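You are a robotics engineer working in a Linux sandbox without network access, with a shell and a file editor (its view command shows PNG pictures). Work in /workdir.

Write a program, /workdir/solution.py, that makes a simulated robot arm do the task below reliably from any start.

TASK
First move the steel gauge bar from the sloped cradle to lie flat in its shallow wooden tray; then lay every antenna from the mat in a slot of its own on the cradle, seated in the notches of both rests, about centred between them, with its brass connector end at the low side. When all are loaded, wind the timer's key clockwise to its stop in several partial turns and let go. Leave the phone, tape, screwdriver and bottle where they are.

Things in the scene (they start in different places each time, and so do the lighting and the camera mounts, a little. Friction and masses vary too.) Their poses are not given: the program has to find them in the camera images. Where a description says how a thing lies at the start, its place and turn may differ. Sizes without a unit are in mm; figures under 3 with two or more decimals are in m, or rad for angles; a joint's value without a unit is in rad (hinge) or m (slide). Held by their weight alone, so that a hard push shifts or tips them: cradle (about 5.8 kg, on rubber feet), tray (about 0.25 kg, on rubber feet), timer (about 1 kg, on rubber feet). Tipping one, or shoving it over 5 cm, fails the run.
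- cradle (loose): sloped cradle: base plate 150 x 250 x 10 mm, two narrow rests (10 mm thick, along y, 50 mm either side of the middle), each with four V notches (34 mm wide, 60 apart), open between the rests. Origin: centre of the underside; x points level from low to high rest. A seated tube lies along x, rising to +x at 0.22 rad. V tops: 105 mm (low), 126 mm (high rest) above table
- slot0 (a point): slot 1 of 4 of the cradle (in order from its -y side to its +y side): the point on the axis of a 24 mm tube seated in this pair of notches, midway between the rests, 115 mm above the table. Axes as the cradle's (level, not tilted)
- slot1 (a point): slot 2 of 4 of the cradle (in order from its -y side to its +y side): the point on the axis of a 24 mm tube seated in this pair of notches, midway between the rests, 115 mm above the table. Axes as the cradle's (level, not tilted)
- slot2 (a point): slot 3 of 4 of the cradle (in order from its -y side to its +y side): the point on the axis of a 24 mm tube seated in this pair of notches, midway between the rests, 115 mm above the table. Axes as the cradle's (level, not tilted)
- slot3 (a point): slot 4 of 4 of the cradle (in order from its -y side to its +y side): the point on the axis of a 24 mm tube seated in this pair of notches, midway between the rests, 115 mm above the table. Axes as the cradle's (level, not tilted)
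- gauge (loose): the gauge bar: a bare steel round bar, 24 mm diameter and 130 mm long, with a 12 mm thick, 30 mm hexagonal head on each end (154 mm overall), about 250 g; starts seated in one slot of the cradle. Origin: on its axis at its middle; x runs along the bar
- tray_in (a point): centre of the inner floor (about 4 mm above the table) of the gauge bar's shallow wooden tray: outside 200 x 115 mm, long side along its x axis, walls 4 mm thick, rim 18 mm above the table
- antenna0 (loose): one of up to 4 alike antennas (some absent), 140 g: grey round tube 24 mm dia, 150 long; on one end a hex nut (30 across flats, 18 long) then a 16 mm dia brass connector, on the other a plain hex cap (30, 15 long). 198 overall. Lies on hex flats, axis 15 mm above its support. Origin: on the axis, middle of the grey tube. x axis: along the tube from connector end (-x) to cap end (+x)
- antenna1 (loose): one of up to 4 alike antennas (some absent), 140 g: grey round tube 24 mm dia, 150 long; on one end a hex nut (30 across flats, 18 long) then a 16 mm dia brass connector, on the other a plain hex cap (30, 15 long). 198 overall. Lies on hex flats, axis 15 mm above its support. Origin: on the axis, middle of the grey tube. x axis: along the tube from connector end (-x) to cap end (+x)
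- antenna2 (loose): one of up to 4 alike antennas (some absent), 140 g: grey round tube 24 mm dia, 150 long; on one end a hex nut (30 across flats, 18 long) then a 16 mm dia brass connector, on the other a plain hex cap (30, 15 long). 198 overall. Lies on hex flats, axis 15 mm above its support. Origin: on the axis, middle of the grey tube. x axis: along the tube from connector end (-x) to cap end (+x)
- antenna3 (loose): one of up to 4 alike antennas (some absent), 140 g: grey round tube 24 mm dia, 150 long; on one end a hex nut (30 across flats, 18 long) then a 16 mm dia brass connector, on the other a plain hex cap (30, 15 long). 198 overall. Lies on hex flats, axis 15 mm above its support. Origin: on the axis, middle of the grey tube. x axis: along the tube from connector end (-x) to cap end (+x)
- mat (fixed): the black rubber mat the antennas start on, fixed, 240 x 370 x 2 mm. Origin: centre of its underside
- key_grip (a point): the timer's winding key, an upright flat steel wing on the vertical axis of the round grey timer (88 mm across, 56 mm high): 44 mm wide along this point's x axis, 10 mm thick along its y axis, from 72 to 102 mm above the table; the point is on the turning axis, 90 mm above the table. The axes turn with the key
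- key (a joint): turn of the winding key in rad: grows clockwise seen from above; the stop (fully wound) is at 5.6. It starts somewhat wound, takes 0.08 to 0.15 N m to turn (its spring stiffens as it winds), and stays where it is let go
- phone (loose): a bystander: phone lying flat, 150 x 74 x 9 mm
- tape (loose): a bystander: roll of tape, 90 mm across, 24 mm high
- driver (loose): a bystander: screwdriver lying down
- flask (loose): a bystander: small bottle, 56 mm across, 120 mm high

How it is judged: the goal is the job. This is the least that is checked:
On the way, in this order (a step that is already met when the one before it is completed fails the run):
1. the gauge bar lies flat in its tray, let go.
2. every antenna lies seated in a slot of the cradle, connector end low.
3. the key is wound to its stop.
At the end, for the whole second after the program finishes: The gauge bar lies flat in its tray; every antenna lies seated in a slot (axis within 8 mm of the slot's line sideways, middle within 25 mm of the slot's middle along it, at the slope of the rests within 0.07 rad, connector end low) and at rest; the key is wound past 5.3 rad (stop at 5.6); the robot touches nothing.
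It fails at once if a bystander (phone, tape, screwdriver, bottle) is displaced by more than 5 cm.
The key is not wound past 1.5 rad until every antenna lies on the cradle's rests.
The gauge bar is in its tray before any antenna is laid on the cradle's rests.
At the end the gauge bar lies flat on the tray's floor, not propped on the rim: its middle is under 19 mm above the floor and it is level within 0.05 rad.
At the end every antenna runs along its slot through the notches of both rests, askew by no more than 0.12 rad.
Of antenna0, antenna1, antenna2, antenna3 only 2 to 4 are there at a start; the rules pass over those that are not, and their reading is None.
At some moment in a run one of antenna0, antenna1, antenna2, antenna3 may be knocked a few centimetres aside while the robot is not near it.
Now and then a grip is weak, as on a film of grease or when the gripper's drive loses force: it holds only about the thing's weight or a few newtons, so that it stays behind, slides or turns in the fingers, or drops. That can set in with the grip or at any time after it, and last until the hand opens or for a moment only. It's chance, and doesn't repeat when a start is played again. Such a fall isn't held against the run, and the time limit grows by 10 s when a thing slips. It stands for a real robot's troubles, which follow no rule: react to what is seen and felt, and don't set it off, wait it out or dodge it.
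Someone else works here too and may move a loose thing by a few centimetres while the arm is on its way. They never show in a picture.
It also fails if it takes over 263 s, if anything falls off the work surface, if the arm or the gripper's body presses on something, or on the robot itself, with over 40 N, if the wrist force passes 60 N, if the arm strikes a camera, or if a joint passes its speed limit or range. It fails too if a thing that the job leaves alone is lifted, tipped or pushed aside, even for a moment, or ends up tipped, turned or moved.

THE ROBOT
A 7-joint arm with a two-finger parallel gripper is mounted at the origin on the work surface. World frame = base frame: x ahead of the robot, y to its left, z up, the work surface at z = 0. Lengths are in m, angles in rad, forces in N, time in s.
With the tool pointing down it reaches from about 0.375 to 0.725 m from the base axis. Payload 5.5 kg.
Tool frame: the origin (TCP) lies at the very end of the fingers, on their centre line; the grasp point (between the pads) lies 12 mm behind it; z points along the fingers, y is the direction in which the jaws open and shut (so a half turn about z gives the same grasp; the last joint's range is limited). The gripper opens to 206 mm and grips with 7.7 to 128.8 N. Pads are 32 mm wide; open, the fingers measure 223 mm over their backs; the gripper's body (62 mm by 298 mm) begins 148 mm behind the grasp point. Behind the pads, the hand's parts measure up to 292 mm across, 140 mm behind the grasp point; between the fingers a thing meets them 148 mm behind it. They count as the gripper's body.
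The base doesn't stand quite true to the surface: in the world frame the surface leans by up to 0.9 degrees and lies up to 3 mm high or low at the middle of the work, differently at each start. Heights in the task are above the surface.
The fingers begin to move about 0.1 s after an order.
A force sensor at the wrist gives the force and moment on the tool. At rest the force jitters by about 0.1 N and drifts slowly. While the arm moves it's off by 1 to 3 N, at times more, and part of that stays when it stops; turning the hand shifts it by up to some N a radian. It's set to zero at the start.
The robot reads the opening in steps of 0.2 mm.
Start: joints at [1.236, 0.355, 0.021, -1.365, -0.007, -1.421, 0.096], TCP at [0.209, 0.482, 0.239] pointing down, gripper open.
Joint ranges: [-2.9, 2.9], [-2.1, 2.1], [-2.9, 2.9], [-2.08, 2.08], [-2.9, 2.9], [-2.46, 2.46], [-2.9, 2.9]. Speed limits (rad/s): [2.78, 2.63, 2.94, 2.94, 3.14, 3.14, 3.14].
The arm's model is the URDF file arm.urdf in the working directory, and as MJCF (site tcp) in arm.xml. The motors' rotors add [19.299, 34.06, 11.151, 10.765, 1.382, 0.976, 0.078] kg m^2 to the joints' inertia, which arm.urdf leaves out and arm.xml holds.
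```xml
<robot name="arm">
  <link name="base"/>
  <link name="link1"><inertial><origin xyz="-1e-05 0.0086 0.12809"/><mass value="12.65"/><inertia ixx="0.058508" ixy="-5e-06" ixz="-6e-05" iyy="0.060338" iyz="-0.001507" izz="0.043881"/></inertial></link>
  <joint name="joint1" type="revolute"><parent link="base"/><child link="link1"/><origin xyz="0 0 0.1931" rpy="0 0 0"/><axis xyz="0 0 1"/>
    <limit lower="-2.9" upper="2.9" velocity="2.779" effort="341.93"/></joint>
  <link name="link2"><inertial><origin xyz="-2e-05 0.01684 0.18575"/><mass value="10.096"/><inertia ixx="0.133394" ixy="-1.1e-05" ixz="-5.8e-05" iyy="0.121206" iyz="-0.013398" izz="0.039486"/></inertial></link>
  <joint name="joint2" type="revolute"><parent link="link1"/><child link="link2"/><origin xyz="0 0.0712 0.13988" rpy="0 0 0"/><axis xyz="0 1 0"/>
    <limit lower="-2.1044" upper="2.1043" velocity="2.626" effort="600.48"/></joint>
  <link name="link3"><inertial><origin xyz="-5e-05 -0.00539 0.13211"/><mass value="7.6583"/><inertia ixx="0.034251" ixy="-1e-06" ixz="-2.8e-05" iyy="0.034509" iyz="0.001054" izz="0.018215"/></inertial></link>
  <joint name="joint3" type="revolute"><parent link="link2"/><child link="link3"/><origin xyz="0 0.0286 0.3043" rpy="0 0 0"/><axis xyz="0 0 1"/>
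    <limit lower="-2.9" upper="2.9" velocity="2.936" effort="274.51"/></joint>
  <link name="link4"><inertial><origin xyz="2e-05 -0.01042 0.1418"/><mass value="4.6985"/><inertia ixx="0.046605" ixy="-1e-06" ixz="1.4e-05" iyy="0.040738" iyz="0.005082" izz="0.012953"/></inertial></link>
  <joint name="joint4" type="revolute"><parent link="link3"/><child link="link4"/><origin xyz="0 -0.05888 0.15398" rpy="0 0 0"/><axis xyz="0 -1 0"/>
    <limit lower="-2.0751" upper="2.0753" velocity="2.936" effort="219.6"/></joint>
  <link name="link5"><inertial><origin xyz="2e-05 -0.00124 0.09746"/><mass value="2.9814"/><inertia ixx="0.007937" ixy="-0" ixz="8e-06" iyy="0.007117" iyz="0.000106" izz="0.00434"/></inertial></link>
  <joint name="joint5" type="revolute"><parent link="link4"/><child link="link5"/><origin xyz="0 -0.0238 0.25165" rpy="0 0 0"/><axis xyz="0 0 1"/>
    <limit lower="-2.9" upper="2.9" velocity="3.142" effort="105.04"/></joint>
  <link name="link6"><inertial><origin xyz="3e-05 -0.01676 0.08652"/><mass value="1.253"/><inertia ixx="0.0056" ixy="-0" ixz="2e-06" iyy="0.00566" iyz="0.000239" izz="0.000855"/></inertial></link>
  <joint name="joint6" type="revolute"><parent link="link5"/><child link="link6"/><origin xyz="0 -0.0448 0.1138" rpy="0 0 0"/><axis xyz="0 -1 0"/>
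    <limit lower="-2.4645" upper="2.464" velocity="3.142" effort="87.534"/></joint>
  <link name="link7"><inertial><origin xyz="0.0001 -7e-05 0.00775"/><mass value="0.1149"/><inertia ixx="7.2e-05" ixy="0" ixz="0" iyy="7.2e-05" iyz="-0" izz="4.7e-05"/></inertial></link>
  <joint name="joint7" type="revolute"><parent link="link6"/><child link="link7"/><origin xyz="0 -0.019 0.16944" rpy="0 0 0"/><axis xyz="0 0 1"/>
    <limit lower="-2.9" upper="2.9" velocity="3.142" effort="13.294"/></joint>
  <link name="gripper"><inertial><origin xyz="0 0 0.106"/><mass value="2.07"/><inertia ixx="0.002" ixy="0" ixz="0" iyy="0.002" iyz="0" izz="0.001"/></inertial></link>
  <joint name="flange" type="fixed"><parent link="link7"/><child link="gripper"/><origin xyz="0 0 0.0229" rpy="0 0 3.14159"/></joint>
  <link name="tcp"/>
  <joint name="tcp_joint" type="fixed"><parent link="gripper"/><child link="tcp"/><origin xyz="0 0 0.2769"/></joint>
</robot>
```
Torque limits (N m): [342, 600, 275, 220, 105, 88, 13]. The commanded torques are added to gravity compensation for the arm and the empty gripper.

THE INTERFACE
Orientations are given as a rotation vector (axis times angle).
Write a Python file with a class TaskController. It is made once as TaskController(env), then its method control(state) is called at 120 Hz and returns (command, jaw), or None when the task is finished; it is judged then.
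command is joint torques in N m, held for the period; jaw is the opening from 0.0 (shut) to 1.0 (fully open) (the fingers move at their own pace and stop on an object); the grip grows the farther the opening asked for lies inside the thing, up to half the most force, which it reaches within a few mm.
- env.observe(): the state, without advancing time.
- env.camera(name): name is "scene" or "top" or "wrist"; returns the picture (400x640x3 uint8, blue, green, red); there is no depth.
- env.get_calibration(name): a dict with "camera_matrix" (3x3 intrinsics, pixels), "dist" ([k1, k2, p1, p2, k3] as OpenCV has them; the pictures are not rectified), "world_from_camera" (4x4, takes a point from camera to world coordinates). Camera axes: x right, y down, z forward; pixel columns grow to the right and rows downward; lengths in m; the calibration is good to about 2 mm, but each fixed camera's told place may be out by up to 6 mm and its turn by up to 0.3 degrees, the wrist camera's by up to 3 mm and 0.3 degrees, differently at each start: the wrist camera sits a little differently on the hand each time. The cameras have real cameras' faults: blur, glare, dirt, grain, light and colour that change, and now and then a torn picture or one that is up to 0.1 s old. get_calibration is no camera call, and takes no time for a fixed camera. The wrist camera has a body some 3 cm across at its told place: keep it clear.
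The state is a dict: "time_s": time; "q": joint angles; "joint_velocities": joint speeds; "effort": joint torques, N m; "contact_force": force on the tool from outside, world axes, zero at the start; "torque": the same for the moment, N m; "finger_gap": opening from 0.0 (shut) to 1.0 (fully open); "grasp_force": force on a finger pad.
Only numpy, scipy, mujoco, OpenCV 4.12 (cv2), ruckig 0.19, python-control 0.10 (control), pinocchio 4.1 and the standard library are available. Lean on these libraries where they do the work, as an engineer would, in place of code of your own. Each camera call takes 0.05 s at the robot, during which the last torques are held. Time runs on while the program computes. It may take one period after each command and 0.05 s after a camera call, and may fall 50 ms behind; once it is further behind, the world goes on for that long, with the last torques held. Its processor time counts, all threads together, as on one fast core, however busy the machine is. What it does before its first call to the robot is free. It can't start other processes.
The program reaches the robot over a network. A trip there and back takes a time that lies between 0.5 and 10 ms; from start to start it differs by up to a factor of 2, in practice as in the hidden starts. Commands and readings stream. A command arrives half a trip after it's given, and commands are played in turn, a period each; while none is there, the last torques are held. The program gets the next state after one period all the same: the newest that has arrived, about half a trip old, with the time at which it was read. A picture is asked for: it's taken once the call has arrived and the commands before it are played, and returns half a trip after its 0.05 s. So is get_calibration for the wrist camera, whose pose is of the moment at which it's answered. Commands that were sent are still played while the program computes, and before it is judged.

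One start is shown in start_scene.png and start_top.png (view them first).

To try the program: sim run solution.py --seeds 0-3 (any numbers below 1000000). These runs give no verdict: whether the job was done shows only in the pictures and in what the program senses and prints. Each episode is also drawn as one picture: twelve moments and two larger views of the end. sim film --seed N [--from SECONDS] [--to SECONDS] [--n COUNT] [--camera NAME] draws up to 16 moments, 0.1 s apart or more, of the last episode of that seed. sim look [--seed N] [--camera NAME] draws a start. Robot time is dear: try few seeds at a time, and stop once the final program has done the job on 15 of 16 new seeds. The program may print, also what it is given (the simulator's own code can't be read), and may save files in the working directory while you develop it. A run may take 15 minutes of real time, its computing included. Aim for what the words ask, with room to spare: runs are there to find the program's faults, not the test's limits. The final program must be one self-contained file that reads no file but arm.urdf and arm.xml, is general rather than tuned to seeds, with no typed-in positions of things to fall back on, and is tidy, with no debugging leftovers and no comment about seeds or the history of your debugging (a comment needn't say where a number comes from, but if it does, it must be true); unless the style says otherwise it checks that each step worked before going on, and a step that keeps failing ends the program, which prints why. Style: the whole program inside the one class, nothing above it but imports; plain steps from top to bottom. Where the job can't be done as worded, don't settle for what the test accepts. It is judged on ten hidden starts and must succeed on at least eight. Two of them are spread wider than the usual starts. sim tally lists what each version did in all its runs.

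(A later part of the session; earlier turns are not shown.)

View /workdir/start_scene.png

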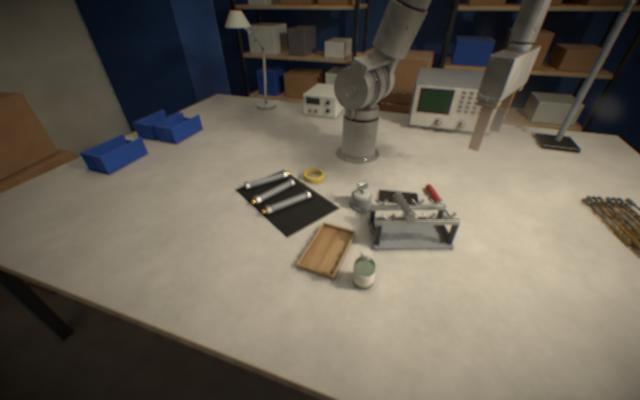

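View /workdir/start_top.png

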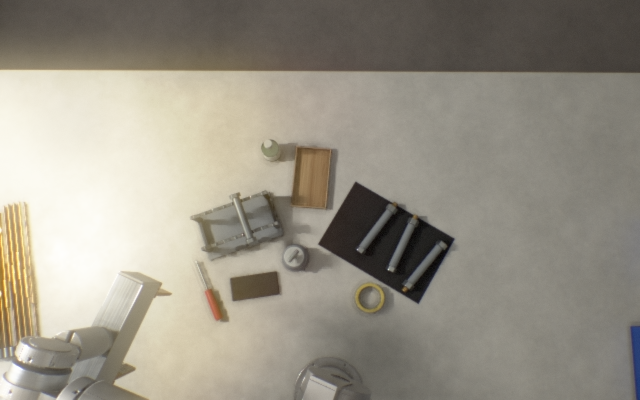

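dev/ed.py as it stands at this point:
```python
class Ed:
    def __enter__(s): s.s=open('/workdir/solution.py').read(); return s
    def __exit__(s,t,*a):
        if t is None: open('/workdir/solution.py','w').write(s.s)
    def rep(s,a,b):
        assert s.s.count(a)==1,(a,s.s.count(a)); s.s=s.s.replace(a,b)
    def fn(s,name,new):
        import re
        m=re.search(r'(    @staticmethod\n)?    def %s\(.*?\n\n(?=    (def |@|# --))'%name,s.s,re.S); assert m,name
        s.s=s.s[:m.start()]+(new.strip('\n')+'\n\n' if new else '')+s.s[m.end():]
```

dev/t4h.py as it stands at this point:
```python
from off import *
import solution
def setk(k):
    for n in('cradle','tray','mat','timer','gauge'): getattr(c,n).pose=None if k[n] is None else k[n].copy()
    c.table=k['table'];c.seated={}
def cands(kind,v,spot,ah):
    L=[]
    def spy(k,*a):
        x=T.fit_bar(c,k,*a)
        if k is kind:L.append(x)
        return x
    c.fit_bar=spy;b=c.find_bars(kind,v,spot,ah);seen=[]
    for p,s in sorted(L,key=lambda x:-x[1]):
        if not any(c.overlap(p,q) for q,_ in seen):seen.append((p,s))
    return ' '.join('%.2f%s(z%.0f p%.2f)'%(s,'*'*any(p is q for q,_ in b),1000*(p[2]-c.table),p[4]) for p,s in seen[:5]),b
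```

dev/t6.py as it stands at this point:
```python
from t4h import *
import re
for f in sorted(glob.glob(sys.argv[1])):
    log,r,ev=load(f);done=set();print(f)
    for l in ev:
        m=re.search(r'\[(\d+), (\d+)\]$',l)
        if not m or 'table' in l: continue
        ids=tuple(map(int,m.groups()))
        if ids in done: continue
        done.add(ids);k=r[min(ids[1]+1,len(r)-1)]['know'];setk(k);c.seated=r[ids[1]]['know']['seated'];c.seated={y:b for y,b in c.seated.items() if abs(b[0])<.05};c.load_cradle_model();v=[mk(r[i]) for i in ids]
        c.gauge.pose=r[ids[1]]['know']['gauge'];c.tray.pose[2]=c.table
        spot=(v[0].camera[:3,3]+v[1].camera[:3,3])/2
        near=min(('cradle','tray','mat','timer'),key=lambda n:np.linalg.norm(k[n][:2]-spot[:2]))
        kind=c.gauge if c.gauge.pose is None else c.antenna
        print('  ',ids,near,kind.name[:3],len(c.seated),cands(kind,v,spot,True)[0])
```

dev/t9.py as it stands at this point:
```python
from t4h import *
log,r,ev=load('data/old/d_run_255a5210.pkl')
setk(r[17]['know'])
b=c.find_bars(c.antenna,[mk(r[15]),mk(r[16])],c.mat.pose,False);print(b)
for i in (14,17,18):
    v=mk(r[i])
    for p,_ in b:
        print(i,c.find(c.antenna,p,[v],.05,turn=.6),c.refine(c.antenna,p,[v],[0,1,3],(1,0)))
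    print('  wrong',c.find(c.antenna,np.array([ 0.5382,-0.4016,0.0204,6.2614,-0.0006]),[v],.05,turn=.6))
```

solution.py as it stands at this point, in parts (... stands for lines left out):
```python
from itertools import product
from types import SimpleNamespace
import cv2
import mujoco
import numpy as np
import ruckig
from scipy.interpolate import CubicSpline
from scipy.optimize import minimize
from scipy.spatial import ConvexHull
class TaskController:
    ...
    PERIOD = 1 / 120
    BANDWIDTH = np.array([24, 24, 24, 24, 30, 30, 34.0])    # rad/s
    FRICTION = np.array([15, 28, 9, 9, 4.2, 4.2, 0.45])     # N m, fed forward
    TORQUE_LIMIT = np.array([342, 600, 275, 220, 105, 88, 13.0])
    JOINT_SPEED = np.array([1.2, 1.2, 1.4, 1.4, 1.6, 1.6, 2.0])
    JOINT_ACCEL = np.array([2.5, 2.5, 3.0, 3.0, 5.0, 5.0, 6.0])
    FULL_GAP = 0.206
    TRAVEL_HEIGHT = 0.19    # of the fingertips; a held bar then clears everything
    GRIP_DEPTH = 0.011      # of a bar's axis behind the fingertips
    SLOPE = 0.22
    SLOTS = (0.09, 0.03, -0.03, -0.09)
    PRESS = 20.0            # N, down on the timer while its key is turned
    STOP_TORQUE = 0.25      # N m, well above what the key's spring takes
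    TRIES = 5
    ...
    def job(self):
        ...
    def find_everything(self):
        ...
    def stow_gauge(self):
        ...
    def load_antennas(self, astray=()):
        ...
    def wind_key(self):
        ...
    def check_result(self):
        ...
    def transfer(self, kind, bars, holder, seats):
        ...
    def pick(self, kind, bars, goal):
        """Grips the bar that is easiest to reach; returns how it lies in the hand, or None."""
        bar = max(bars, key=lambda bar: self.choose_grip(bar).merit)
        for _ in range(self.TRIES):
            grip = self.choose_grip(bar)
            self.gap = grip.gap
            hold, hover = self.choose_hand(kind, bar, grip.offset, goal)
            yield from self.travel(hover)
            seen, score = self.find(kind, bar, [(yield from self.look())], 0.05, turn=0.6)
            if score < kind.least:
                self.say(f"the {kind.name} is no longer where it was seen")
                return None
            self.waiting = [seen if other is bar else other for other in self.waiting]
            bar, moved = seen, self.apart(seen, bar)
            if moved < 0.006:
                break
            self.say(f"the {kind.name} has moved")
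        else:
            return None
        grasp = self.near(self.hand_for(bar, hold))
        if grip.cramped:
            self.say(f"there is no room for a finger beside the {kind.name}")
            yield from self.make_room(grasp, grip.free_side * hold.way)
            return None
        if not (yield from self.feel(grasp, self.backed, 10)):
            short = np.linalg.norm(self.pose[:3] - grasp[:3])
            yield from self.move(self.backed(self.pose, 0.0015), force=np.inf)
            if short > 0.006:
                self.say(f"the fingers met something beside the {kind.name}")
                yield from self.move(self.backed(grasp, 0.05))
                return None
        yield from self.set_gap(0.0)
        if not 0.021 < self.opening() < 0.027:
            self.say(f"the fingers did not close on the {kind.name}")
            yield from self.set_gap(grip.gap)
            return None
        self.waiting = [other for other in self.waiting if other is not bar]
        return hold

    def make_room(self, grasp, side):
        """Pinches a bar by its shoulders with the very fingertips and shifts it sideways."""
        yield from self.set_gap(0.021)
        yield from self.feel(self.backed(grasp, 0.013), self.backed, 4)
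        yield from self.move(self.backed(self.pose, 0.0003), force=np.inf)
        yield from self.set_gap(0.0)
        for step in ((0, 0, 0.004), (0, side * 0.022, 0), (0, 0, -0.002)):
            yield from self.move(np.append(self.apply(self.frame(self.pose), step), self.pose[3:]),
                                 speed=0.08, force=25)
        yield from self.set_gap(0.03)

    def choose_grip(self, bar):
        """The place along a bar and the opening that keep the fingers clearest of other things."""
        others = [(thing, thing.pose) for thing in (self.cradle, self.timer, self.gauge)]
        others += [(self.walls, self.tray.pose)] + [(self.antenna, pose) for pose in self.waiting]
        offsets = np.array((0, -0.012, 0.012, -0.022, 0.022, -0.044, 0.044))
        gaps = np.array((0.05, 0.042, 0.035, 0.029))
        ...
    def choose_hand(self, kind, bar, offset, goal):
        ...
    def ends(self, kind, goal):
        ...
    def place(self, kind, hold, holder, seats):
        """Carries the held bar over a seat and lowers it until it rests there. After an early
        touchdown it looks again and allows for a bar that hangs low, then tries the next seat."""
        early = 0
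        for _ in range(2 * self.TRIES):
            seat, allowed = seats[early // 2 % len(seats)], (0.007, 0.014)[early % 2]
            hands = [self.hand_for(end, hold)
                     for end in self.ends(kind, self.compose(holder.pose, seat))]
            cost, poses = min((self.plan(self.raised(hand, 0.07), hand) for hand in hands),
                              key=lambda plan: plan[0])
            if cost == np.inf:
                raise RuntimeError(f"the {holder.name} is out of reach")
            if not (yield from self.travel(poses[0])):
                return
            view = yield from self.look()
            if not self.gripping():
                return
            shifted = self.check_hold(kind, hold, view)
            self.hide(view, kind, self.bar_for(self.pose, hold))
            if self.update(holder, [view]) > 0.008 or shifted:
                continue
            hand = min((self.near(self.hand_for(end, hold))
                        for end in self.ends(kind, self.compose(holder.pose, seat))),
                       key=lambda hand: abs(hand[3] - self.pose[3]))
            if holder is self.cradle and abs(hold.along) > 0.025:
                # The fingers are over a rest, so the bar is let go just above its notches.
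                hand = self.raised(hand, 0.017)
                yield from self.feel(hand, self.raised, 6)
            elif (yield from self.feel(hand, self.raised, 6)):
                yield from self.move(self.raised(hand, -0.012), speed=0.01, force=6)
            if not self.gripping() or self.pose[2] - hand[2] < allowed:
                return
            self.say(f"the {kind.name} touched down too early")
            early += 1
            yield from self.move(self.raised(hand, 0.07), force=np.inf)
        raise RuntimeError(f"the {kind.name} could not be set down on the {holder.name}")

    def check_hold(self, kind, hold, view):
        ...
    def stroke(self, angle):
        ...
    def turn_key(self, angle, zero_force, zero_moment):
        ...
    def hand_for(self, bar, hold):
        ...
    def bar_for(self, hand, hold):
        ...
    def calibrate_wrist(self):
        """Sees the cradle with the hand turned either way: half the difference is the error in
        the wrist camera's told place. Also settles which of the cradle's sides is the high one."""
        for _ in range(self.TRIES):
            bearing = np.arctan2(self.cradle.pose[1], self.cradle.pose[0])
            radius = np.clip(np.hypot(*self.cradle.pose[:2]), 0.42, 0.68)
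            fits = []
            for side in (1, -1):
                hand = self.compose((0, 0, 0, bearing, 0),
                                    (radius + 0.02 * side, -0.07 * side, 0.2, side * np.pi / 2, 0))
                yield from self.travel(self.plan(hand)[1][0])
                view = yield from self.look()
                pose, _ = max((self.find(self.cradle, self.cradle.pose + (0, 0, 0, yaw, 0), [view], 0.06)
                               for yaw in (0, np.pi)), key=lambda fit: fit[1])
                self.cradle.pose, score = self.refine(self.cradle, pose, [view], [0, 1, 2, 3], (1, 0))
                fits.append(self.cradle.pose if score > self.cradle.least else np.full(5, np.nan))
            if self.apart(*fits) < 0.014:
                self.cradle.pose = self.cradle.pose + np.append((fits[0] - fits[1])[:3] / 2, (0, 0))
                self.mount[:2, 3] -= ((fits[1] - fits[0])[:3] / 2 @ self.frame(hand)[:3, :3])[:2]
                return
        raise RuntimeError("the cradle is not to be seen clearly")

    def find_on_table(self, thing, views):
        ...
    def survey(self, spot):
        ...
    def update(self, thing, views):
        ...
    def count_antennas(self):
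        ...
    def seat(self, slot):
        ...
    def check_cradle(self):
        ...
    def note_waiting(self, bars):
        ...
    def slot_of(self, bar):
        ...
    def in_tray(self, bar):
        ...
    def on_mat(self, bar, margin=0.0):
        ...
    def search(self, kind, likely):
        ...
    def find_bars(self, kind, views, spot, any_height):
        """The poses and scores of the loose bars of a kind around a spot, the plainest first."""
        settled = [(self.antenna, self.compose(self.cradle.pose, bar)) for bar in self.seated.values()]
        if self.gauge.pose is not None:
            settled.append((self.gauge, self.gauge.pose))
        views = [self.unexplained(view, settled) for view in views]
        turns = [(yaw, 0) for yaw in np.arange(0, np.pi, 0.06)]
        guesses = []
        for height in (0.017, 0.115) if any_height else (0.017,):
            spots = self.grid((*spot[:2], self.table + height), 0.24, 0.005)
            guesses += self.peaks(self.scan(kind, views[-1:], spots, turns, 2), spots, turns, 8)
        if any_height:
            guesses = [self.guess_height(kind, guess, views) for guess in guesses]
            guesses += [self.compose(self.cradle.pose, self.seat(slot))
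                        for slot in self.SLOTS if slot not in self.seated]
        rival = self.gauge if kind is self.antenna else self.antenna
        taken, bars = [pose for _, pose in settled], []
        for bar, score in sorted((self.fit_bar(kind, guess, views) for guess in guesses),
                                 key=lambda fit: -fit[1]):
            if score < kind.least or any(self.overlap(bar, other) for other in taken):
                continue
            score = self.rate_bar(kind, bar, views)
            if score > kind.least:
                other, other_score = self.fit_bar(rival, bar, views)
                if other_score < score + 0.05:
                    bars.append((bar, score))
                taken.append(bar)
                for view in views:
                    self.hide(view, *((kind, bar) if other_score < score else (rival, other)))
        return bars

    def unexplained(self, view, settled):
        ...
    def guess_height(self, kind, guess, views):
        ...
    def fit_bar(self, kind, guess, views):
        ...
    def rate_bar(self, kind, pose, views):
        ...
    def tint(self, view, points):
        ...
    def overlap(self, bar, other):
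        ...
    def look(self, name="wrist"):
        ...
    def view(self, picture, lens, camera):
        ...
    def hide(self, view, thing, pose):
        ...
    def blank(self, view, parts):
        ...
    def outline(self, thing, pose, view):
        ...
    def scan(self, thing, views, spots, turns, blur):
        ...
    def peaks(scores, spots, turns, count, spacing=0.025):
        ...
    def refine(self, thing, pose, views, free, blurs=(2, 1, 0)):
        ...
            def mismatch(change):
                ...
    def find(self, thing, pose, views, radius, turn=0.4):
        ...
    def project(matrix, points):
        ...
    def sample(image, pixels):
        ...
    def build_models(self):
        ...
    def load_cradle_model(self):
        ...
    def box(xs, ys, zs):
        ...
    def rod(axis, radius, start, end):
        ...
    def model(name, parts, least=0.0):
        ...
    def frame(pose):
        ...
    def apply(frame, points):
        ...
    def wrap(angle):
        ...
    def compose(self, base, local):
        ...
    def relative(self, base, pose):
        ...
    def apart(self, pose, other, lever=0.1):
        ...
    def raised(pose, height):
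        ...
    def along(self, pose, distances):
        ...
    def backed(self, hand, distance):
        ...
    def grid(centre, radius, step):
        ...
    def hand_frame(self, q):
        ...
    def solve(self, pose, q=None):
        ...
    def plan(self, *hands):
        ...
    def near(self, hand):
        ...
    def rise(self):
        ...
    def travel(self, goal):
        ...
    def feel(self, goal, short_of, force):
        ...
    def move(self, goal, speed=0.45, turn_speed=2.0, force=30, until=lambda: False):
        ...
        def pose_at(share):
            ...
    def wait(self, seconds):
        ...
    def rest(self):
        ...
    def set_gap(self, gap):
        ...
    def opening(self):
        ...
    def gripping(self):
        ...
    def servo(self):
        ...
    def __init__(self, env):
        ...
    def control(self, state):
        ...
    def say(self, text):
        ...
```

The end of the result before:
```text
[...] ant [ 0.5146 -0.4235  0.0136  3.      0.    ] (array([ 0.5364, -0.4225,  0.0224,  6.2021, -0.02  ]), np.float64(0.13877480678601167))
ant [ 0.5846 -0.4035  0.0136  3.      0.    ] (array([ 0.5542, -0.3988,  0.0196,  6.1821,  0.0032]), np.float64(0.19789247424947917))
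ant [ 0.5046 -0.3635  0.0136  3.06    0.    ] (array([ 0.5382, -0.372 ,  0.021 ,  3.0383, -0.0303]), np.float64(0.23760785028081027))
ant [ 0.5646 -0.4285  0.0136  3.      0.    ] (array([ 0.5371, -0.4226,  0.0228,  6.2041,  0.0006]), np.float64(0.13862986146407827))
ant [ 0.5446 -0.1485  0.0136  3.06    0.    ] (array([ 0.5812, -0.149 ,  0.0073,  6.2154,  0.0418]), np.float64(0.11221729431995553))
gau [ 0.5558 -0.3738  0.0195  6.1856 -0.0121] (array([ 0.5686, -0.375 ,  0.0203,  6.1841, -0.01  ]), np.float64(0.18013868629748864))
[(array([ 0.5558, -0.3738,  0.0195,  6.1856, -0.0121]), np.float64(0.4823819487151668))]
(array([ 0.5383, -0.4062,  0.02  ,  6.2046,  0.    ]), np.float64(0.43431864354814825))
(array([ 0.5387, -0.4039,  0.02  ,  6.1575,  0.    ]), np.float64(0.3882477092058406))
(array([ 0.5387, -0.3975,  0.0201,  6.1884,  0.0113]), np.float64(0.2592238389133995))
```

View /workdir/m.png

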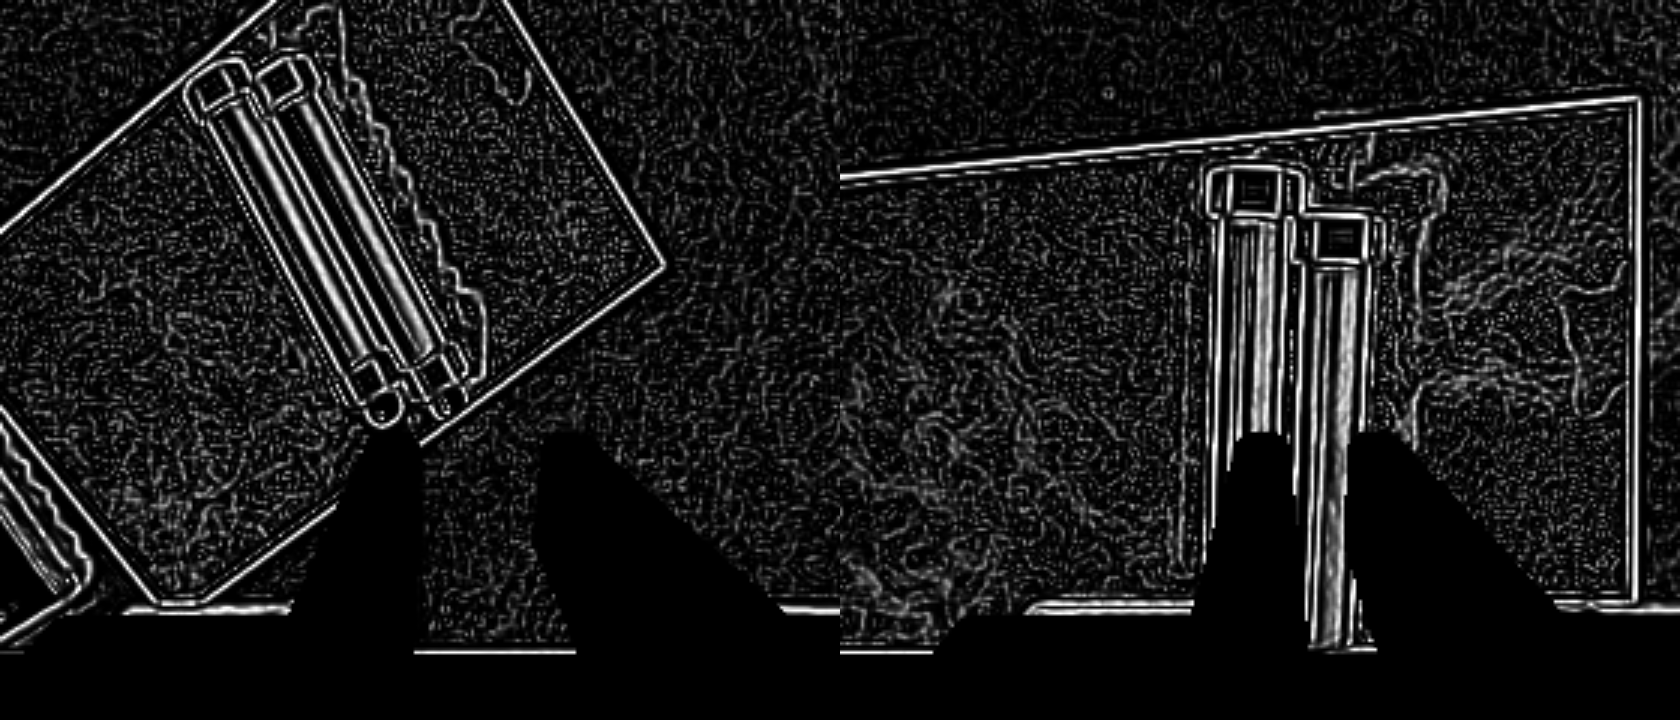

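```bash
cd /workdir/dev; python - <<'E'
from ed import Ed
with Ed() as e:
    e.rep('''            if score < kind.least or any(self.overlap(bar, other) for other in taken):
                continue
            score = self.rate_bar(kind, bar, views)
            if score > kind.least:
''','''            if score < 0.7 * kind.least or any(self.overlap(bar, other) for other in taken):
                continue
            # Fitted again, now that the edges of the plainer bars are out of the views.
            bar, score = self.fit_bar(kind, bar, views)
            if score > kind.least and not any(self.overlap(bar, other) for other in taken):
''')
    e.rep('''            seen, score = self.find(kind, bar, [(yield from self.look())], 0.05, turn=0.6)
''','''            view = yield from self.look()
            for other in self.waiting:
                if not self.overlap(bar, other):
                    self.hide(view, self.antenna, other)
            seen, score = self.find(kind, bar, [view], 0.05, turn=0.6)
''')
    e.fn('make_room','''
    def make_room(self, grasp, side):
        """Feels with one fingertip into the groove beside a bar and rakes the bar to its free side."""
        def aside(hand, distance):
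            return np.append(self.apply(self.frame(hand), (0, side * distance, 0)), hand[3:])

        yield from self.set_gap(0.034)
        yield from self.feel(aside(self.backed(grasp, 0.008), 0.005), self.backed, 4)
        yield from self.move(self.backed(self.pose, 0.0006), force=np.inf)
        yield from self.move(aside(self.pose, 0.018), speed=0.02, force=12)
        yield from self.move(aside(self.pose, -0.001), force=np.inf)
''')
E
cd ..; cat > dev/t9.py <<'E'
from t4h import *
log,r,ev=load('data/old/d_run_255a5210.pkl')
setk(r[17]['know'])
for ids in ((12,13),(15,16)):
  b=c.find_bars(c.antenna,[mk(r[i]) for i in ids],c.mat.pose,False);print(b)
for i in (14,17,18):
    for p,_ in b:
        v=mk(r[i])
        for q,_ in b:
            if q is not p:c.hide(v,c.antenna,q)
        print(i,c.find(c.antenna,p,[v],.05,turn=.6))
E
python dev/t9.py; python dev/t6.py 'data/old/[bc]_run_*' 2>&1 | cut -c1-120 > /tmp/after.txt; cat /tmp/after.txt
```

```text
[(array([ 0.5553, -0.3735,  0.0199,  6.1835, -0.0157]), np.float64(0.472616134833388)), (array([ 0.5376, -0.4056,  0.0196,  6.2033,  0.0169]), np.float64(0.43664045469018736))]
[(array([ 0.5558, -0.3738,  0.0195,  6.1861, -0.0145]), np.float64(0.4818999279175046)), (array([ 0.5379, -0.4058,  0.0197,  6.2013, -0.0001]), np.float64(0.4337001695166839))]
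14 (array([ 0.5564, -0.3742,  0.0195,  6.1908, -0.0145]), np.float64(0.49824687988726046))
14 (array([ 0.5383, -0.405 ,  0.0197,  6.1846, -0.0001]), np.float64(0.48259331268932726))
17 (array([ 0.5561, -0.3739,  0.0195,  6.1788, -0.0145]), np.float64(0.5192172425646198))
17 (array([ 0.5388, -0.4009,  0.0197,  6.2   , -0.0001]), np.float64(0.43468546241279904))
18 (array([ 0.5561, -0.374 ,  0.0195,  6.1768, -0.0145]), np.float64(0.5108961731228687))
18 (array([ 0.5387, -0.406 ,  0.0197,  6.2035, -0.0001]), np.float64(0.4081417781494903))
data/old/b_run_2d990c87.pkl
   (4, 5) cradle gau 0 0.29(z115 p0.21) 0.10(z59 p-0.57) 0.10(z90 p0.01) 0.07(z119 p-0.08) 0.04(z123 p0.14)
   (8, 9) tray gau 0 0.30*(z26 p-0.08) 0.25(z16 p0.01) 0.21(z18 p0.01) 0.13(z79 p0.82) 0.08(z89 p0.00)
   (13, 14) tray gau 0 0.31(z19 p-0.07) 0.24(z17 p0.03) 0.24(z16 p-0.03) 0.13(z79 p-0.02) 0.13(z57 p0.11)
   (15, 16) mat ant 0 0.55(z18 p-0.02) 0.52(z18 p-0.00) 0.52(z18 p-0.00) 0.51(z18 p0.01) 0.18(z22 p0.01)
   (19, 20) cradle ant 0 0.39(z108 p0.20) 0.06(z26 p0.10) 0.04(z116 p-0.16) 0.04(z115 p0.20) 0.03(z12 p-0.00)
   (21, 22) cradle ant 0 0.35*(z109 p0.22) 0.07(z11 p0.02) 0.05(z96 p0.27) 0.04(z123 p-0.31) 0.04(z114 p-0.19)
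   (26, 27) cradle ant 0 0.44(z113 p0.20) 0.08(z76 p-0.87) 0.05(z110 p0.25) 0.04(z119 p-0.17) 0.03(z12 p0.02)
   (28, 29) mat ant 1 0.51(z20 p-0.03) 0.50(z18 p0.00) 0.50(z19 p-0.00) 0.19(z22 p0.02) 0.14(z25 p-0.00)
   (33, 34) cradle ant 1 0.42*(z114 p0.21) 0.09(z92 p-0.37) 0.05(z117 p0.25) 0.04(z123 p-0.28) 0.04(z3 p-0.04)
   (35, 36) mat ant 2 0.51(z19 p-0.02) 0.51(z18 p-0.01) 0.14(z14 p-0.02) 0.13(z21 p0.18) 0.10(z14 p0.02)
   (38, 39) mat ant 2 0.50(z18 p-0.02) 0.47(z18 p0.01) 0.17(z19 p-0.03) 0.10(z13 p-0.00) 0.09(z16 p0.16)
   (43, 44) cradle ant 2 0.30(z114 p0.20) 0.10(z107 p-0.49) 0.08(z115 p-0.88) 0.07(z43 p0.50) 0.07(z105 p-0.16)
   (45, 46) mat ant 3 0.51(z19 p-0.03) 0.14(z91 p0.08) 0.14(z18 p-0.19) 0.11(z14 p0.01) 0.09(z118 p0.57)
   (50, 51) cradle ant 3 0.25(z114 p0.21) 0.15(z37 p-0.27) 0.07(z13 p0.11) 0.04(z4 p-0.07) 0.02(z15 p-0.04)
   (54, 55) timer ant 4 0.11(z121 p0.54) 0.09(z9 p-0.03) 0.09(z51 p0.58) 0.08(z28 p0.19) 0.06(z80 p0.40)
   (60, 61) tray gau 4 0.35(z19 p-0.02) 0.14(z135 p-0.08) 0.12(z78 p0.02) 0.09(z22 p-0.01) 0.09(z127 p-1.31)
   (62, 63) cradle ant 4 0.09(z53 p0.53) 0.06(z71 p0.07) 0.03(z108 p0.04) 0.02(z41 p0.19) -0.01(z10 p-0.15)
data/old/b_run_44094f07.pkl
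   (4, 5) cradle gau 0 0.31(z114 p0.22) 0.13(z24 p0.11) 0.12(z14 p-0.07) 0.08(z120 p-0.25) 0.07(z100 p-0.05)
   (9, 10) tray gau 0 0.32*(z19 p0.03) 0.25(z12 p0.01) 0.08(z55 p0.23) 0.08(z123 p0.16) 0.08(z70 p-0.89)
   (11, 12) mat ant 0 0.53(z7 p0.02) 0.52(z12 p0.01) 0.51*(z10 p-0.00) 0.47(z7 p-0.02) 0.15(z14 p0.03)
   (16, 17) cradle ant 0 0.43*(z114 p0.21) 0.11(z29 p0.32) 0.06(z11 p-0.04) 0.05(z121 p-0.18) 0.04(z123 p0.11)
   (18, 19) mat ant 1 0.52(z7 p-0.01) 0.52(z12 p0.02) 0.47(z7 p-0.01) 0.10(z15 p0.08) 0.00(z106 p0.22)
   (23, 24) cradle ant 1 0.47(z114 p0.23) 0.11(z34 p0.11) 0.07(z13 p-0.02) 0.05(z106 p0.14) 0.03(z110 p0.21)
   (25, 26) mat ant 2 0.53(z7 p-0.01) 0.48(z7 p-0.01) 0.18(z75 p-0.18) 0.10(z15 p0.07) 0.00(z106 p0.22)
   (28, 29) mat ant 2 0.49(z7 p0.01) 0.48(z7 p-0.02) 0.17(z13 p0.03) 0.10(z46 p-0.68) 0.00(z106 p0.22)
   (35, 36) cradle ant 2 0.35*(z114 p0.22) 0.08(z15 p-0.01) 0.06(z81 p-0.33) 0.05(z121 p-0.25) -0.12(z14 p-0.44)
   (37, 38) mat ant 3 0.47(z7 p-0.03) 0.21(z73 p-0.00) 0.08(z27 p0.09) 0.08(z79 p-0.19) 0.00(z106 p0.22)
   (42, 43) cradle ant 3 0.25(z113 p0.21) 0.13(z40 p-0.28) 0.08(z139 p0.70) 0.07(z25 p0.12) -0.20(z6 p-0.47)
   (44, 45) mat ant 4 0.08(z82 p-0.13) 0.05(z127 p0.52) 0.04(z126 p0.81) 0.04(z35 p0.33) 0.04(z120 p-0.15)
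   (46, 47) timer ant 4 0.11(z72 p0.44) 0.10(z51 p0.65) 0.07(z21 p0.07) 0.05(z63 p-0.97) 0.05(z35 p0.37)
   (52, 53) tray gau 4 0.34(z18 p0.01) 0.09(z18 p-0.01) 0.07(z148 p-0.00) 0.05(z62 p0.19) 0.02(z23 p0.10)
   (54, 55) cradle ant 4 0.07(z24 p0.16) 0.06(z81 p0.11) 0.06(z97 p0.10) -0.01(z146 p0.39) -0.05(z42 p-0.75)
data/old/b_run_4d77c161.pkl
   (4, 5) cradle gau 0 0.30*(z115 p0.21) 0.11(z68 p-0.37) 0.11(z39 p-0.33) 0.08(z58 p-0.81) 0.06(z113 p0.16)
   (8, 9) tray gau 0 0.31(z19 p0.01) 0.11(z29 p-0.33) 0.10(z120 p0.36) 0.08(z32 p-0.27) 0.08(z1 p0.00)
   (10, 11) mat ant 0 0.52*(z9 p0.01) 0.51(z13 p-0.01) 0.48(z11 p0.00) 0.14(z8 p-0.03) 0.14(z23 p-0.08)
   (15, 16) cradle ant 0 0.39(z115 p0.22) 0.10(z37 p0.13) 0.09(z16 p-0.08) 0.04(z125 p-0.14) 0.03(z130 p-0.29)
   (17, 18) mat ant 1 0.53(z10 p0.00) 0.51*(z14 p0.00) 0.14(z12 p0.01) 0.14(z12 p-0.11) 0.12(z23 p-0.09)
   (22, 23) cradle ant 1 0.34(z111 p0.24) 0.07(z12 p-0.02) 0.05(z113 p-0.70) 0.04(z125 p0.22) 0.02(z110 p0.19)
   (27, 28) cradle ant 1 0.42(z116 p0.23) 0.08(z64 p0.89) 0.04(z124 p-0.26) 0.03(z13 p0.10) 0.01(z107 p0.23)
   (29, 30) mat ant 2 0.52(z10 p-0.00) 0.13(z24 p-0.07) 0.12(z11 p-0.11) 0.11(z113 p0.20) 0.06(z7 p0.05)
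   (34, 35) cradle ant 2 0.32(z115 p0.23) 0.09(z106 p-0.24) 0.07(z110 p-0.03) 0.07(z15 p-0.02) 0.04(z110 p0.17)
   (36, 37) mat ant 3 0.14(z9 p-0.04) 0.12(z56 p0.40) 0.12(z24 p0.04) 0.11(z110 p0.26) 0.06(z18 p0.10)
   (38, 39) timer ant 3 0.10(z56 p0.63) 0.09(z29 p0.31) 0.08(z64 p-0.95) 0.06(z15 p0.17) 0.06(z94 p-0.00)
   (44, 45) tray gau 3 0.30*(z18 p-0.02) 0.10(z43 p0.26) 0.06(z65 p-0.74) 0.01(z121 p0.20) -0.13(z16 p-0.46)
   (46, 47) cradle ant 3 0.09(z57 p0.59) 0.08(z14 p-0.08) 0.08(z1 p0.01) 0.05(z6 p0.02) 0.05(z91 p-0.75)
data/old/c_run_10f138d9.pkl
   (4, 5) cradle gau 0 0.28(z115 p0.23) 0.11(z75 p-0.00) 0.08(z42 p-0.38) 0.07(z114 p-0.13) 0.06(z131 p-0.29)
   (10, 11) tray gau 0 0.32(z23 p-0.03) 0.20(z17 p-0.15) 0.09(z139 p-0.16) 0.08(z8 p0.03) 0.08(z69 p-0.83)
   (12, 13) mat ant 0 0.59*(z22 p-0.00) 0.52*(z21 p0.00) 0.52*(z19 p0.00) 0.45(z18 p0.00) 0.15(z24 p0.02)
   (17, 18) cradle ant 0 0.43(z113 p0.21) 0.09(z69 p-0.81) 0.04(z102 p0.15) 0.04(z55 p0.77) 0.02(z119 p-0.25)
   (19, 20) mat ant 1 0.52(z20 p-0.01) 0.47*(z21 p0.00) 0.45*(z19 p-0.00) 0.16(z11 p0.01) 0.15(z23 p0.01)
   (24, 25) cradle ant 1 0.41(z115 p0.23) 0.09(z21 p0.24) 0.05(z109 p0.19) 0.04(z114 p0.22) -0.01(z14 p0.11)
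   (26, 27) mat ant 2 0.52(z20 p-0.01) 0.45*(z19 p-0.01) 0.15(z12 p0.03) 0.13(z49 p0.03) 0.05(z16 p0.11)
   (31, 32) cradle ant 2 0.40*(z116 p0.23) 0.08(z22 p0.24) 0.04(z116 p0.25) 0.03(z22 p0.12) -0.03(z7 p-0.03)
   (33, 34) mat ant 3 0.46(z18 p-0.00) 0.07(z9 p-0.16) 0.06(z20 p0.10) 0.05(z26 p-0.16) 0.01(z109 p0.06)
   (38, 39) cradle ant 3 0.34(z116 p0.22) 0.11(z35 p0.29) 0.07(z60 p-0.90) 0.06(z16 p0.03) 0.02(z20 p0.05)
   (40, 41) mat ant 4 0.09(z116 p0.42) 0.07(z123 p0.32) 0.06(z42 p-0.18) 0.06(z6 p0.05) 0.05(z17 p0.08)
   (42, 43) timer ant 4 0.09(z5 p-0.01) 0.09(z62 p-0.90) 0.07(z5 p-0.03) 0.05(z56 p0.72) 0.05(z56 p-0.69)
   (48, 49) tray gau 4 0.32*(z23 p-0.03) 0.09(z86 p-0.00) 0.08(z8 p-0.03) 0.07(z103 p-0.05) 0.02(z68 p-0.02)
   (50, 51) cradle ant 4 0.08(z19 p0.19) 0.06(z13 p0.09) 0.03(z20 p0.11) 0.00(z3 p-0.12) -0.04(z11 p0.01)
data/old/c_run_1c0dd75d.pkl
   (4, 5) cradle gau 0 0.30*(z114 p0.23) 0.08(z76 p0.13) 0.07(z64 p0.00) 0.07(z119 p-0.18) 0.05(z57 p0.08)
   (10, 11) tray gau 0 0.35(z20 p0.01) 0.19*(z15 p-0.06) 0.12(z86 p1.22) 0.08(z74 p-0.50) 0.07(z81 p-0.01)
   (12, 13) mat ant 0 0.54(z19 p0.01) 0.49(z17 p0.02) 0.35(z18 p-0.03) 0.07(z39 p0.55) 0.07(z14 p-0.03)
   (17, 18) cradle ant 0 0.41(z114 p0.21) 0.08(z69 p-0.65) 0.06(z128 p0.04) 0.06(z59 p0.65) 0.05(z117 p0.25)
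   (19, 20) mat ant 1 0.49(z17 p0.01) 0.34*(z18 p-0.02) 0.08(z40 p-0.14) 0.01(z107 p0.20) 0.00(z111 p0.22)
   (24, 25) cradle ant 1 0.41*(z115 p0.22) 0.08(z83 p-0.57) 0.08(z46 p-0.48) 0.08(z33 p-0.35) 0.06(z131 p0.02)
   (26, 27) mat ant 2 0.35(z18 p-0.00) 0.10(z10 p0.01) 0.07(z13 p0.02) 0.07(z30 p0.01) 0.06(z13 p0.03)
   (31, 32) cradle ant 2 0.35(z116 p0.21) 0.08(z133 p0.79) 0.07(z16 p0.08) 0.06(z110 p0.12) -0.01(z18 p0.24)
   (33, 34) mat ant 3 0.07(z13 p-0.05) 0.07(z30 p0.04) 0.06(z80 p0.34) 0.05(z17 p0.09) 0.02(z51 p-0.19)
   (35, 36) timer ant 3 0.09(z55 p0.57) 0.08(z95 p0.58) 0.08(z65 p0.60) 0.07(z50 p0.34) 0.06(z21 p0.01)
   (41, 42) tray gau 3 0.33(z19 p0.00) 0.08(z78 p0.03) 0.05(z13 p-0.01) 0.04(z64 p-0.17) 0.02(z115 p0.25)
   (43, 44) cradle ant 3 0.07(z82 p0.46) 0.06(z114 p0.14) 0.05(z16 p-0.05) 0.02(z28 p0.26) -0.01(z31 p-0.48)
data/old/c_run_1c649fa9.pkl
   (4, 5) cradle gau 0 0.30(z116 p0.22) 0.10(z59 p-0.22) 0.10(z11 p0.07) 0.09(z39 p-0.39) 0.08(z34 p-0.50)
   (9, 10) tray gau 0 0.36(z23 p-0.02) 0.23(z14 p-0.13) 0.21(z20 p-0.02) 0.17(z86 p0.01) 0.09(z6 p0.01)
   (11, 12) mat ant 0 0.54*(z20 p0.02) 0.50*(z20 p-0.02) 0.17(z12 p0.12) 0.17(z14 p0.02) 0.14(z13 p-0.11)
   (14, 15) timer ant 0 0.50(z19 p-0.02) 0.50(z19 p0.01) 0.16(z4 p-0.01) 0.14(z22 p-0.23) 0.13(z7 p-0.04)
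   (19, 20) cradle ant 0 0.25*(z109 p0.21) 0.13(z91 p0.60) 0.10(z78 p0.90) 0.05(z115 p-0.18) 0.04(z132 p0.10)
   (24, 25) cradle ant 0 0.37(z114 p0.22) 0.13(z88 p0.66) 0.09(z80 p0.83) 0.05(z110 p0.18) 0.05(z112 p0.15)
   (26, 27) mat ant 1 0.54(z20 p0.02) 0.18(z40 p-0.54) 0.15(z15 p-0.12) 0.08(z22 p0.06) 0.08(z141 p0.68)
   (31, 32) cradle ant 1 0.38*(z115 p0.23) 0.06(z25 p0.17) 0.05(z30 p-0.36) 0.04(z112 p0.22) 0.03(z110 p-0.19)
   (33, 34) mat ant 2 0.15(z12 p-0.10) 0.10(z20 p0.07) 0.08(z106 p-0.36) 0.05(z13 p0.16) 0.03(z102 p-0.19)
   (35, 36) timer ant 2 0.10(z55 p0.53) 0.09(z57 p0.82) 0.08(z9 p-0.08) 0.07(z27 p0.29) 0.05(z91 p0.71)
   (41, 42) tray gau 2 0.35*(z23 p-0.04) 0.12(z127 p-0.04) 0.09(z83 p-0.04) 0.06(z24 p0.31) 0.03(z11 p0.14)
   (43, 44) cradle ant 2 0.07(z55 p0.37) 0.07(z39 p-0.04) 0.06(z99 p0.75) 0.05(z56 p-0.71) 0.05(z113 p0.17)
data/old/c_run_31cd04a4.pkl
   (4, 5) cradle gau 0 0.30*(z115 p0.21) 0.10(z92 p-0.28) 0.09(z59 p-0.81) 0.06(z121 p-0.52) 0.05(z107 p0.15)
   (9, 10) tray gau 0 0.34(z23 p0.03) 0.27(z21 p-0.03) 0.13(z106 p0.25) 0.10(z85 p-0.02) 0.10(z8 p0.04)
   (11, 12) mat ant 0 0.56(z23 p0.02) 0.48*(z23 p0.01) 0.47(z22 p-0.02) 0.15(z23 p-0.16) 0.13(z9 p-0.06)
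   (16, 17) cradle ant 0 0.43(z114 p0.22) 0.12(z78 p0.22) 0.11(z88 p-0.20) 0.06(z111 p0.22) 0.05(z108 p-0.20)
   (18, 19) mat ant 1 0.49(z23 p-0.03) 0.48(z21 p-0.01) 0.29(z10 p-0.14) 0.15(z16 p-0.14) 0.11(z18 p-0.05)
   (23, 24) cradle ant 1 0.39(z115 p0.23) 0.10(z91 p0.21) 0.10(z87 p0.48) 0.06(z107 p0.12) 0.06(z69 p-0.51)
   (25, 26) mat ant 2 0.49*(z22 p-0.00) 0.14(z25 p0.01) 0.13(z80 p-0.24) 0.11(z18 p0.06) 0.01(z123 p-0.15)
   (30, 31) cradle ant 2 0.33(z116 p0.22) 0.06(z105 p-0.19) 0.06(z111 p0.19) 0.05(z108 p-0.12) -0.07(z4 p-0.21)
   (32, 33) mat ant 3 0.11(z18 p0.06) 0.05(z15 p-0.12) 0.04(z108 p0.02) 0.04(z11 p0.02) 0.00(z122 p-0.22)
   (34, 35) timer ant 3 0.08(z59 p0.81) 0.08(z4 p-0.02) 0.08(z13 p0.03) 0.06(z144 p-0.62) 0.06(z44 p-0.31)
   (40, 41) tray gau 3 0.35*(z24 p-0.01) 0.12(z128 p-0.12) 0.03(z25 p0.01) 0.03(z69 p0.16) 0.03(z75 p0.26)
   (42, 43) cradle ant 3 0.08(z68 p0.70) 0.06(z101 p0.33) 0.06(z106 p0.13) 0.05(z18 p0.01) 0.05(z93 p0.53)
data/old/c_run_42895ed3.pkl
   (4, 5) cradle gau 0 0.33(z116 p0.21) 0.11(z84 p-0.47) 0.10(z78 p-0.30) 0.08(z71 p-0.72) 0.07(z6 p0.05)
   (10, 11) tray gau 0 0.35*(z23 p0.00) 0.22(z21 p-0.00) 0.21(z20 p-0.02) 0.15(z22 p0.05) 0.12(z28 p0.08)
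   (12, 13) mat ant 0 0.58(z23 p-0.01) 0.55(z20 p-0.00) 0.52(z22 p-0.00) 0.11(z123 p0.68) 0.10(z15 p0.17)
   (17, 18) cradle ant 0 0.38(z114 p0.21) 0.12(z12 p-0.07) 0.10(z66 p-0.00) 0.09(z32 p-0.04) 0.03(z112 p0.20)
   (19, 20) mat ant 1 0.51(z22 p-0.01) 0.39*(z18 p0.00) 0.12(z20 p0.25) 0.11(z19 p0.00) 0.11(z57 p0.61)
   (24, 25) cradle ant 1 0.38*(z115 p0.22) 0.11(z11 p-0.08) 0.04(z117 p0.27) 0.02(z110 p-0.15) -0.02(z55 p0.67)
   (26, 27) mat ant 2 0.40*(z18 p0.01) 0.13(z22 p0.25) 0.12(z10 p0.08) 0.09(z16 p0.02) 0.08(z38 p0.36)
   (31, 32) cradle ant 2 0.35*(z115 p0.22) 0.11(z15 p-0.08) 0.08(z112 p0.31) 0.04(z111 p0.21) 0.03(z34 p0.43)
   (33, 34) mat ant 3 0.12(z7 p0.03) 0.10(z16 p0.13) 0.10(z12 p-0.05) 0.10(z51 p0.67) 0.10(z16 p0.03)
   (35, 36) timer ant 3 0.14(z20 p-0.01) 0.11(z37 p0.13) 0.06(z58 p0.56) 0.06(z99 p0.67) 0.04(z101 p0.14)
   (41, 42) tray gau 3 0.33*(z23 p0.01) 0.07(z25 p-0.25) 0.06(z151 p0.47) 0.02(z17 p-0.01) 0.01(z102 p0.23)
   (43, 44) cradle ant 3 0.14(z33 p0.34) 0.08(z101 p0.21) 0.06(z34 p0.39) 0.04(z18 p0.20) 0.04(z108 p0.22)
data/old/c_run_72815fcd.pkl
   (4, 5) cradle gau 0 0.29(z114 p0.20) 0.11(z23 p0.18) 0.11(z18 p-0.14) 0.06(z106 p0.11) 0.04(z117 p0.36)
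   (9, 10) tray gau 0 0.32*(z18 p0.02) 0.24(z16 p0.06) 0.08(z79 p0.02) 0.05(z119 p0.13) 0.02(z118 p0.23)
   (11, 12) mat ant 0 0.53(z15 p0.01) 0.52(z17 p-0.01) 0.52*(z14 p0.03) 0.23(z50 p-0.31) 0.10(z23 p0.15)
   (16, 17) cradle ant 0 0.45(z114 p0.20) 0.05(z19 p0.27) 0.04(z126 p0.38) 0.04(z95 p0.22) 0.04(z121 p-0.27)
   (18, 19) mat ant 1 0.52(z14 p0.04) 0.51*(z17 p-0.00) 0.13(z8 p-0.06) 0.01(z122 p-0.22) 0.00(z126 p-0.12)
   (23, 24) cradle ant 1 0.44*(z115 p0.22) 0.05(z121 p-0.21) 0.03(z119 p-0.33) -0.05(z5 p0.03) -0.10(z74 p1.05)
   (25, 26) mat ant 2 0.51(z17 p-0.00) 0.11(z60 p0.72) 0.04(z20 p0.27) 0.00(z120 p-0.17) 0.00(z124 p0.14)
   (30, 31) cradle ant 2 0.33*(z109 p0.14) 0.10(z43 p-0.77) 0.08(z16 p-0.11) 0.05(z116 p-0.08) -0.00(z2 p-0.00)
   (32, 33) mat ant 3 0.08(z17 p0.08) 0.03(z15 p-0.06) 0.02(z25 p0.34) 0.01(z109 p-0.82) 0.00(z123 p-0.23)
   (34, 35) timer ant 3 0.08(z51 p-0.34) 0.08(z106 p0.34) 0.07(z49 p-0.55) 0.07(z56 p0.53) 0.06(z87 p0.54)
   (40, 41) tray gau 3 0.31(z17 p-0.03) 0.11(z130 p0.20) 0.08(z44 p0.19) 0.08(z78 p0.09) 0.06(z132 p0.20)
   (42, 43) cradle ant 3 0.27(z22 p0.20) 0.10(z68 p-0.05) 0.05(z116 p-0.17) 0.02(z14 p0.20) -0.00(z2 p0.01)
data/old/c_run_867ba449.pkl
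   (4, 5) cradle gau 0 0.29(z113 p0.21) 0.12(z40 p-0.51) 0.12(z22 p0.17) 0.12(z82 p1.04) 0.09(z107 p-0.28)
   (9, 10) tray gau 0 0.34(z16 p0.01) 0.09(z12 p-0.08) 0.08(z83 p-0.45) 0.07(z126 p-0.41) 0.07(z59 p0.00)
   (11, 12) mat ant 0 0.50*(z10 p0.01) 0.24(z15 p0.06) 0.15(z119 p0.37) 0.12(z111 p0.44) 0.07(z49 p0.54)
   (16, 17) cradle ant 0 0.37(z114 p0.21) 0.08(z26 p0.13) 0.08(z97 p1.10) 0.08(z24 p0.05) 0.04(z107 p0.24)
   (18, 19) mat ant 1 0.51(z9 p0.01) 0.07(z15 p-0.02) 0.04(z34 p-0.42) 0.03(z106 p0.30) 0.02(z2 p0.06)
   (23, 24) cradle ant 1 0.38(z114 p0.22) 0.10(z82 p0.84) 0.04(z110 p0.28) 0.04(z28 p0.26) 0.03(z111 p0.27)
   (25, 26) mat ant 2 0.10(z106 p0.53) 0.08(z43 p0.56) 0.05(z16 p-0.07) 0.05(z16 p-0.09) 0.02(z108 p0.23)
   (27, 28) timer ant 2 0.10(z4 p-0.01) 0.09(z12 p0.09) 0.09(z14 p0.16) 0.07(z40 p0.43) 0.07(z65 p0.54)
   (33, 34) tray gau 2 0.34(z15 p-0.00) 0.08(z112 p0.10) 0.07(z125 p-0.43) 0.05(z135 p-0.48) 0.03(z117 p-0.03)
   (35, 36) cradle ant 2 0.16(z116 p-0.47) 0.13(z86 p-0.01) 0.04(z28 p0.26) 0.03(z45 p0.42) 0.03(z48 p0.56)
data/old/c_run_f7234099.pkl
   (4, 5) cradle gau 0 0.30(z114 p0.22) 0.12(z39 p-0.48) 0.10(z88 p-0.30) 0.07(z108 p0.06) 0.06(z119 p0.22)
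   (10, 11) tray gau 0 0.28*(z19 p-0.01) 0.12(z54 p0.15) 0.11(z16 p-0.16) 0.10(z93 p1.31) 0.09(z6 p0.04)
   (12, 13) mat ant 0 0.57(z16 p0.02) 0.47(z16 p0.02) 0.34(z62 p0.18) 0.16(z21 p0.01) 0.11(z17 p0.13)
   (17, 18) cradle ant 0 0.47(z114 p0.21) 0.11(z87 p0.04) 0.06(z8 p-0.11) 0.05(z111 p0.14) 0.04(z11 p0.18)
   (19, 20) mat ant 1 0.48(z16 p0.01) 0.17(z11 p-0.02) 0.04(z128 p0.00) 0.02(z102 p0.04) 0.01(z12 p0.18)
   (24, 25) cradle ant 1 0.46(z115 p0.22) 0.07(z15 p0.20) 0.06(z13 p0.10) 0.05(z113 p-0.13) -0.09(z14 p0.30)
   (26, 27) mat ant 2 0.06(z86 p0.03) 0.06(z3 p-0.02) 0.05(z15 p-0.08) 0.05(z45 p0.58) 0.03(z123 p0.02)
   (28, 29) timer ant 2 0.09(z7 p-0.00) 0.08(z68 p0.67) 0.08(z71 p0.27) 0.06(z22 p0.01) 0.05(z73 p0.57)
   (34, 35) tray gau 2 0.25*(z19 p-0.01) 0.07(z103 p-0.26) 0.04(z65 p-0.15) 0.04(z125 p0.16) 0.02(z100 p-0.02)
   (36, 37) cradle ant 2 0.09(z19 p0.20) 0.07(z109 p-0.84) 0.05(z55 p-0.60) 0.05(z77 p0.74) 0.05(z103 p0.29)
```

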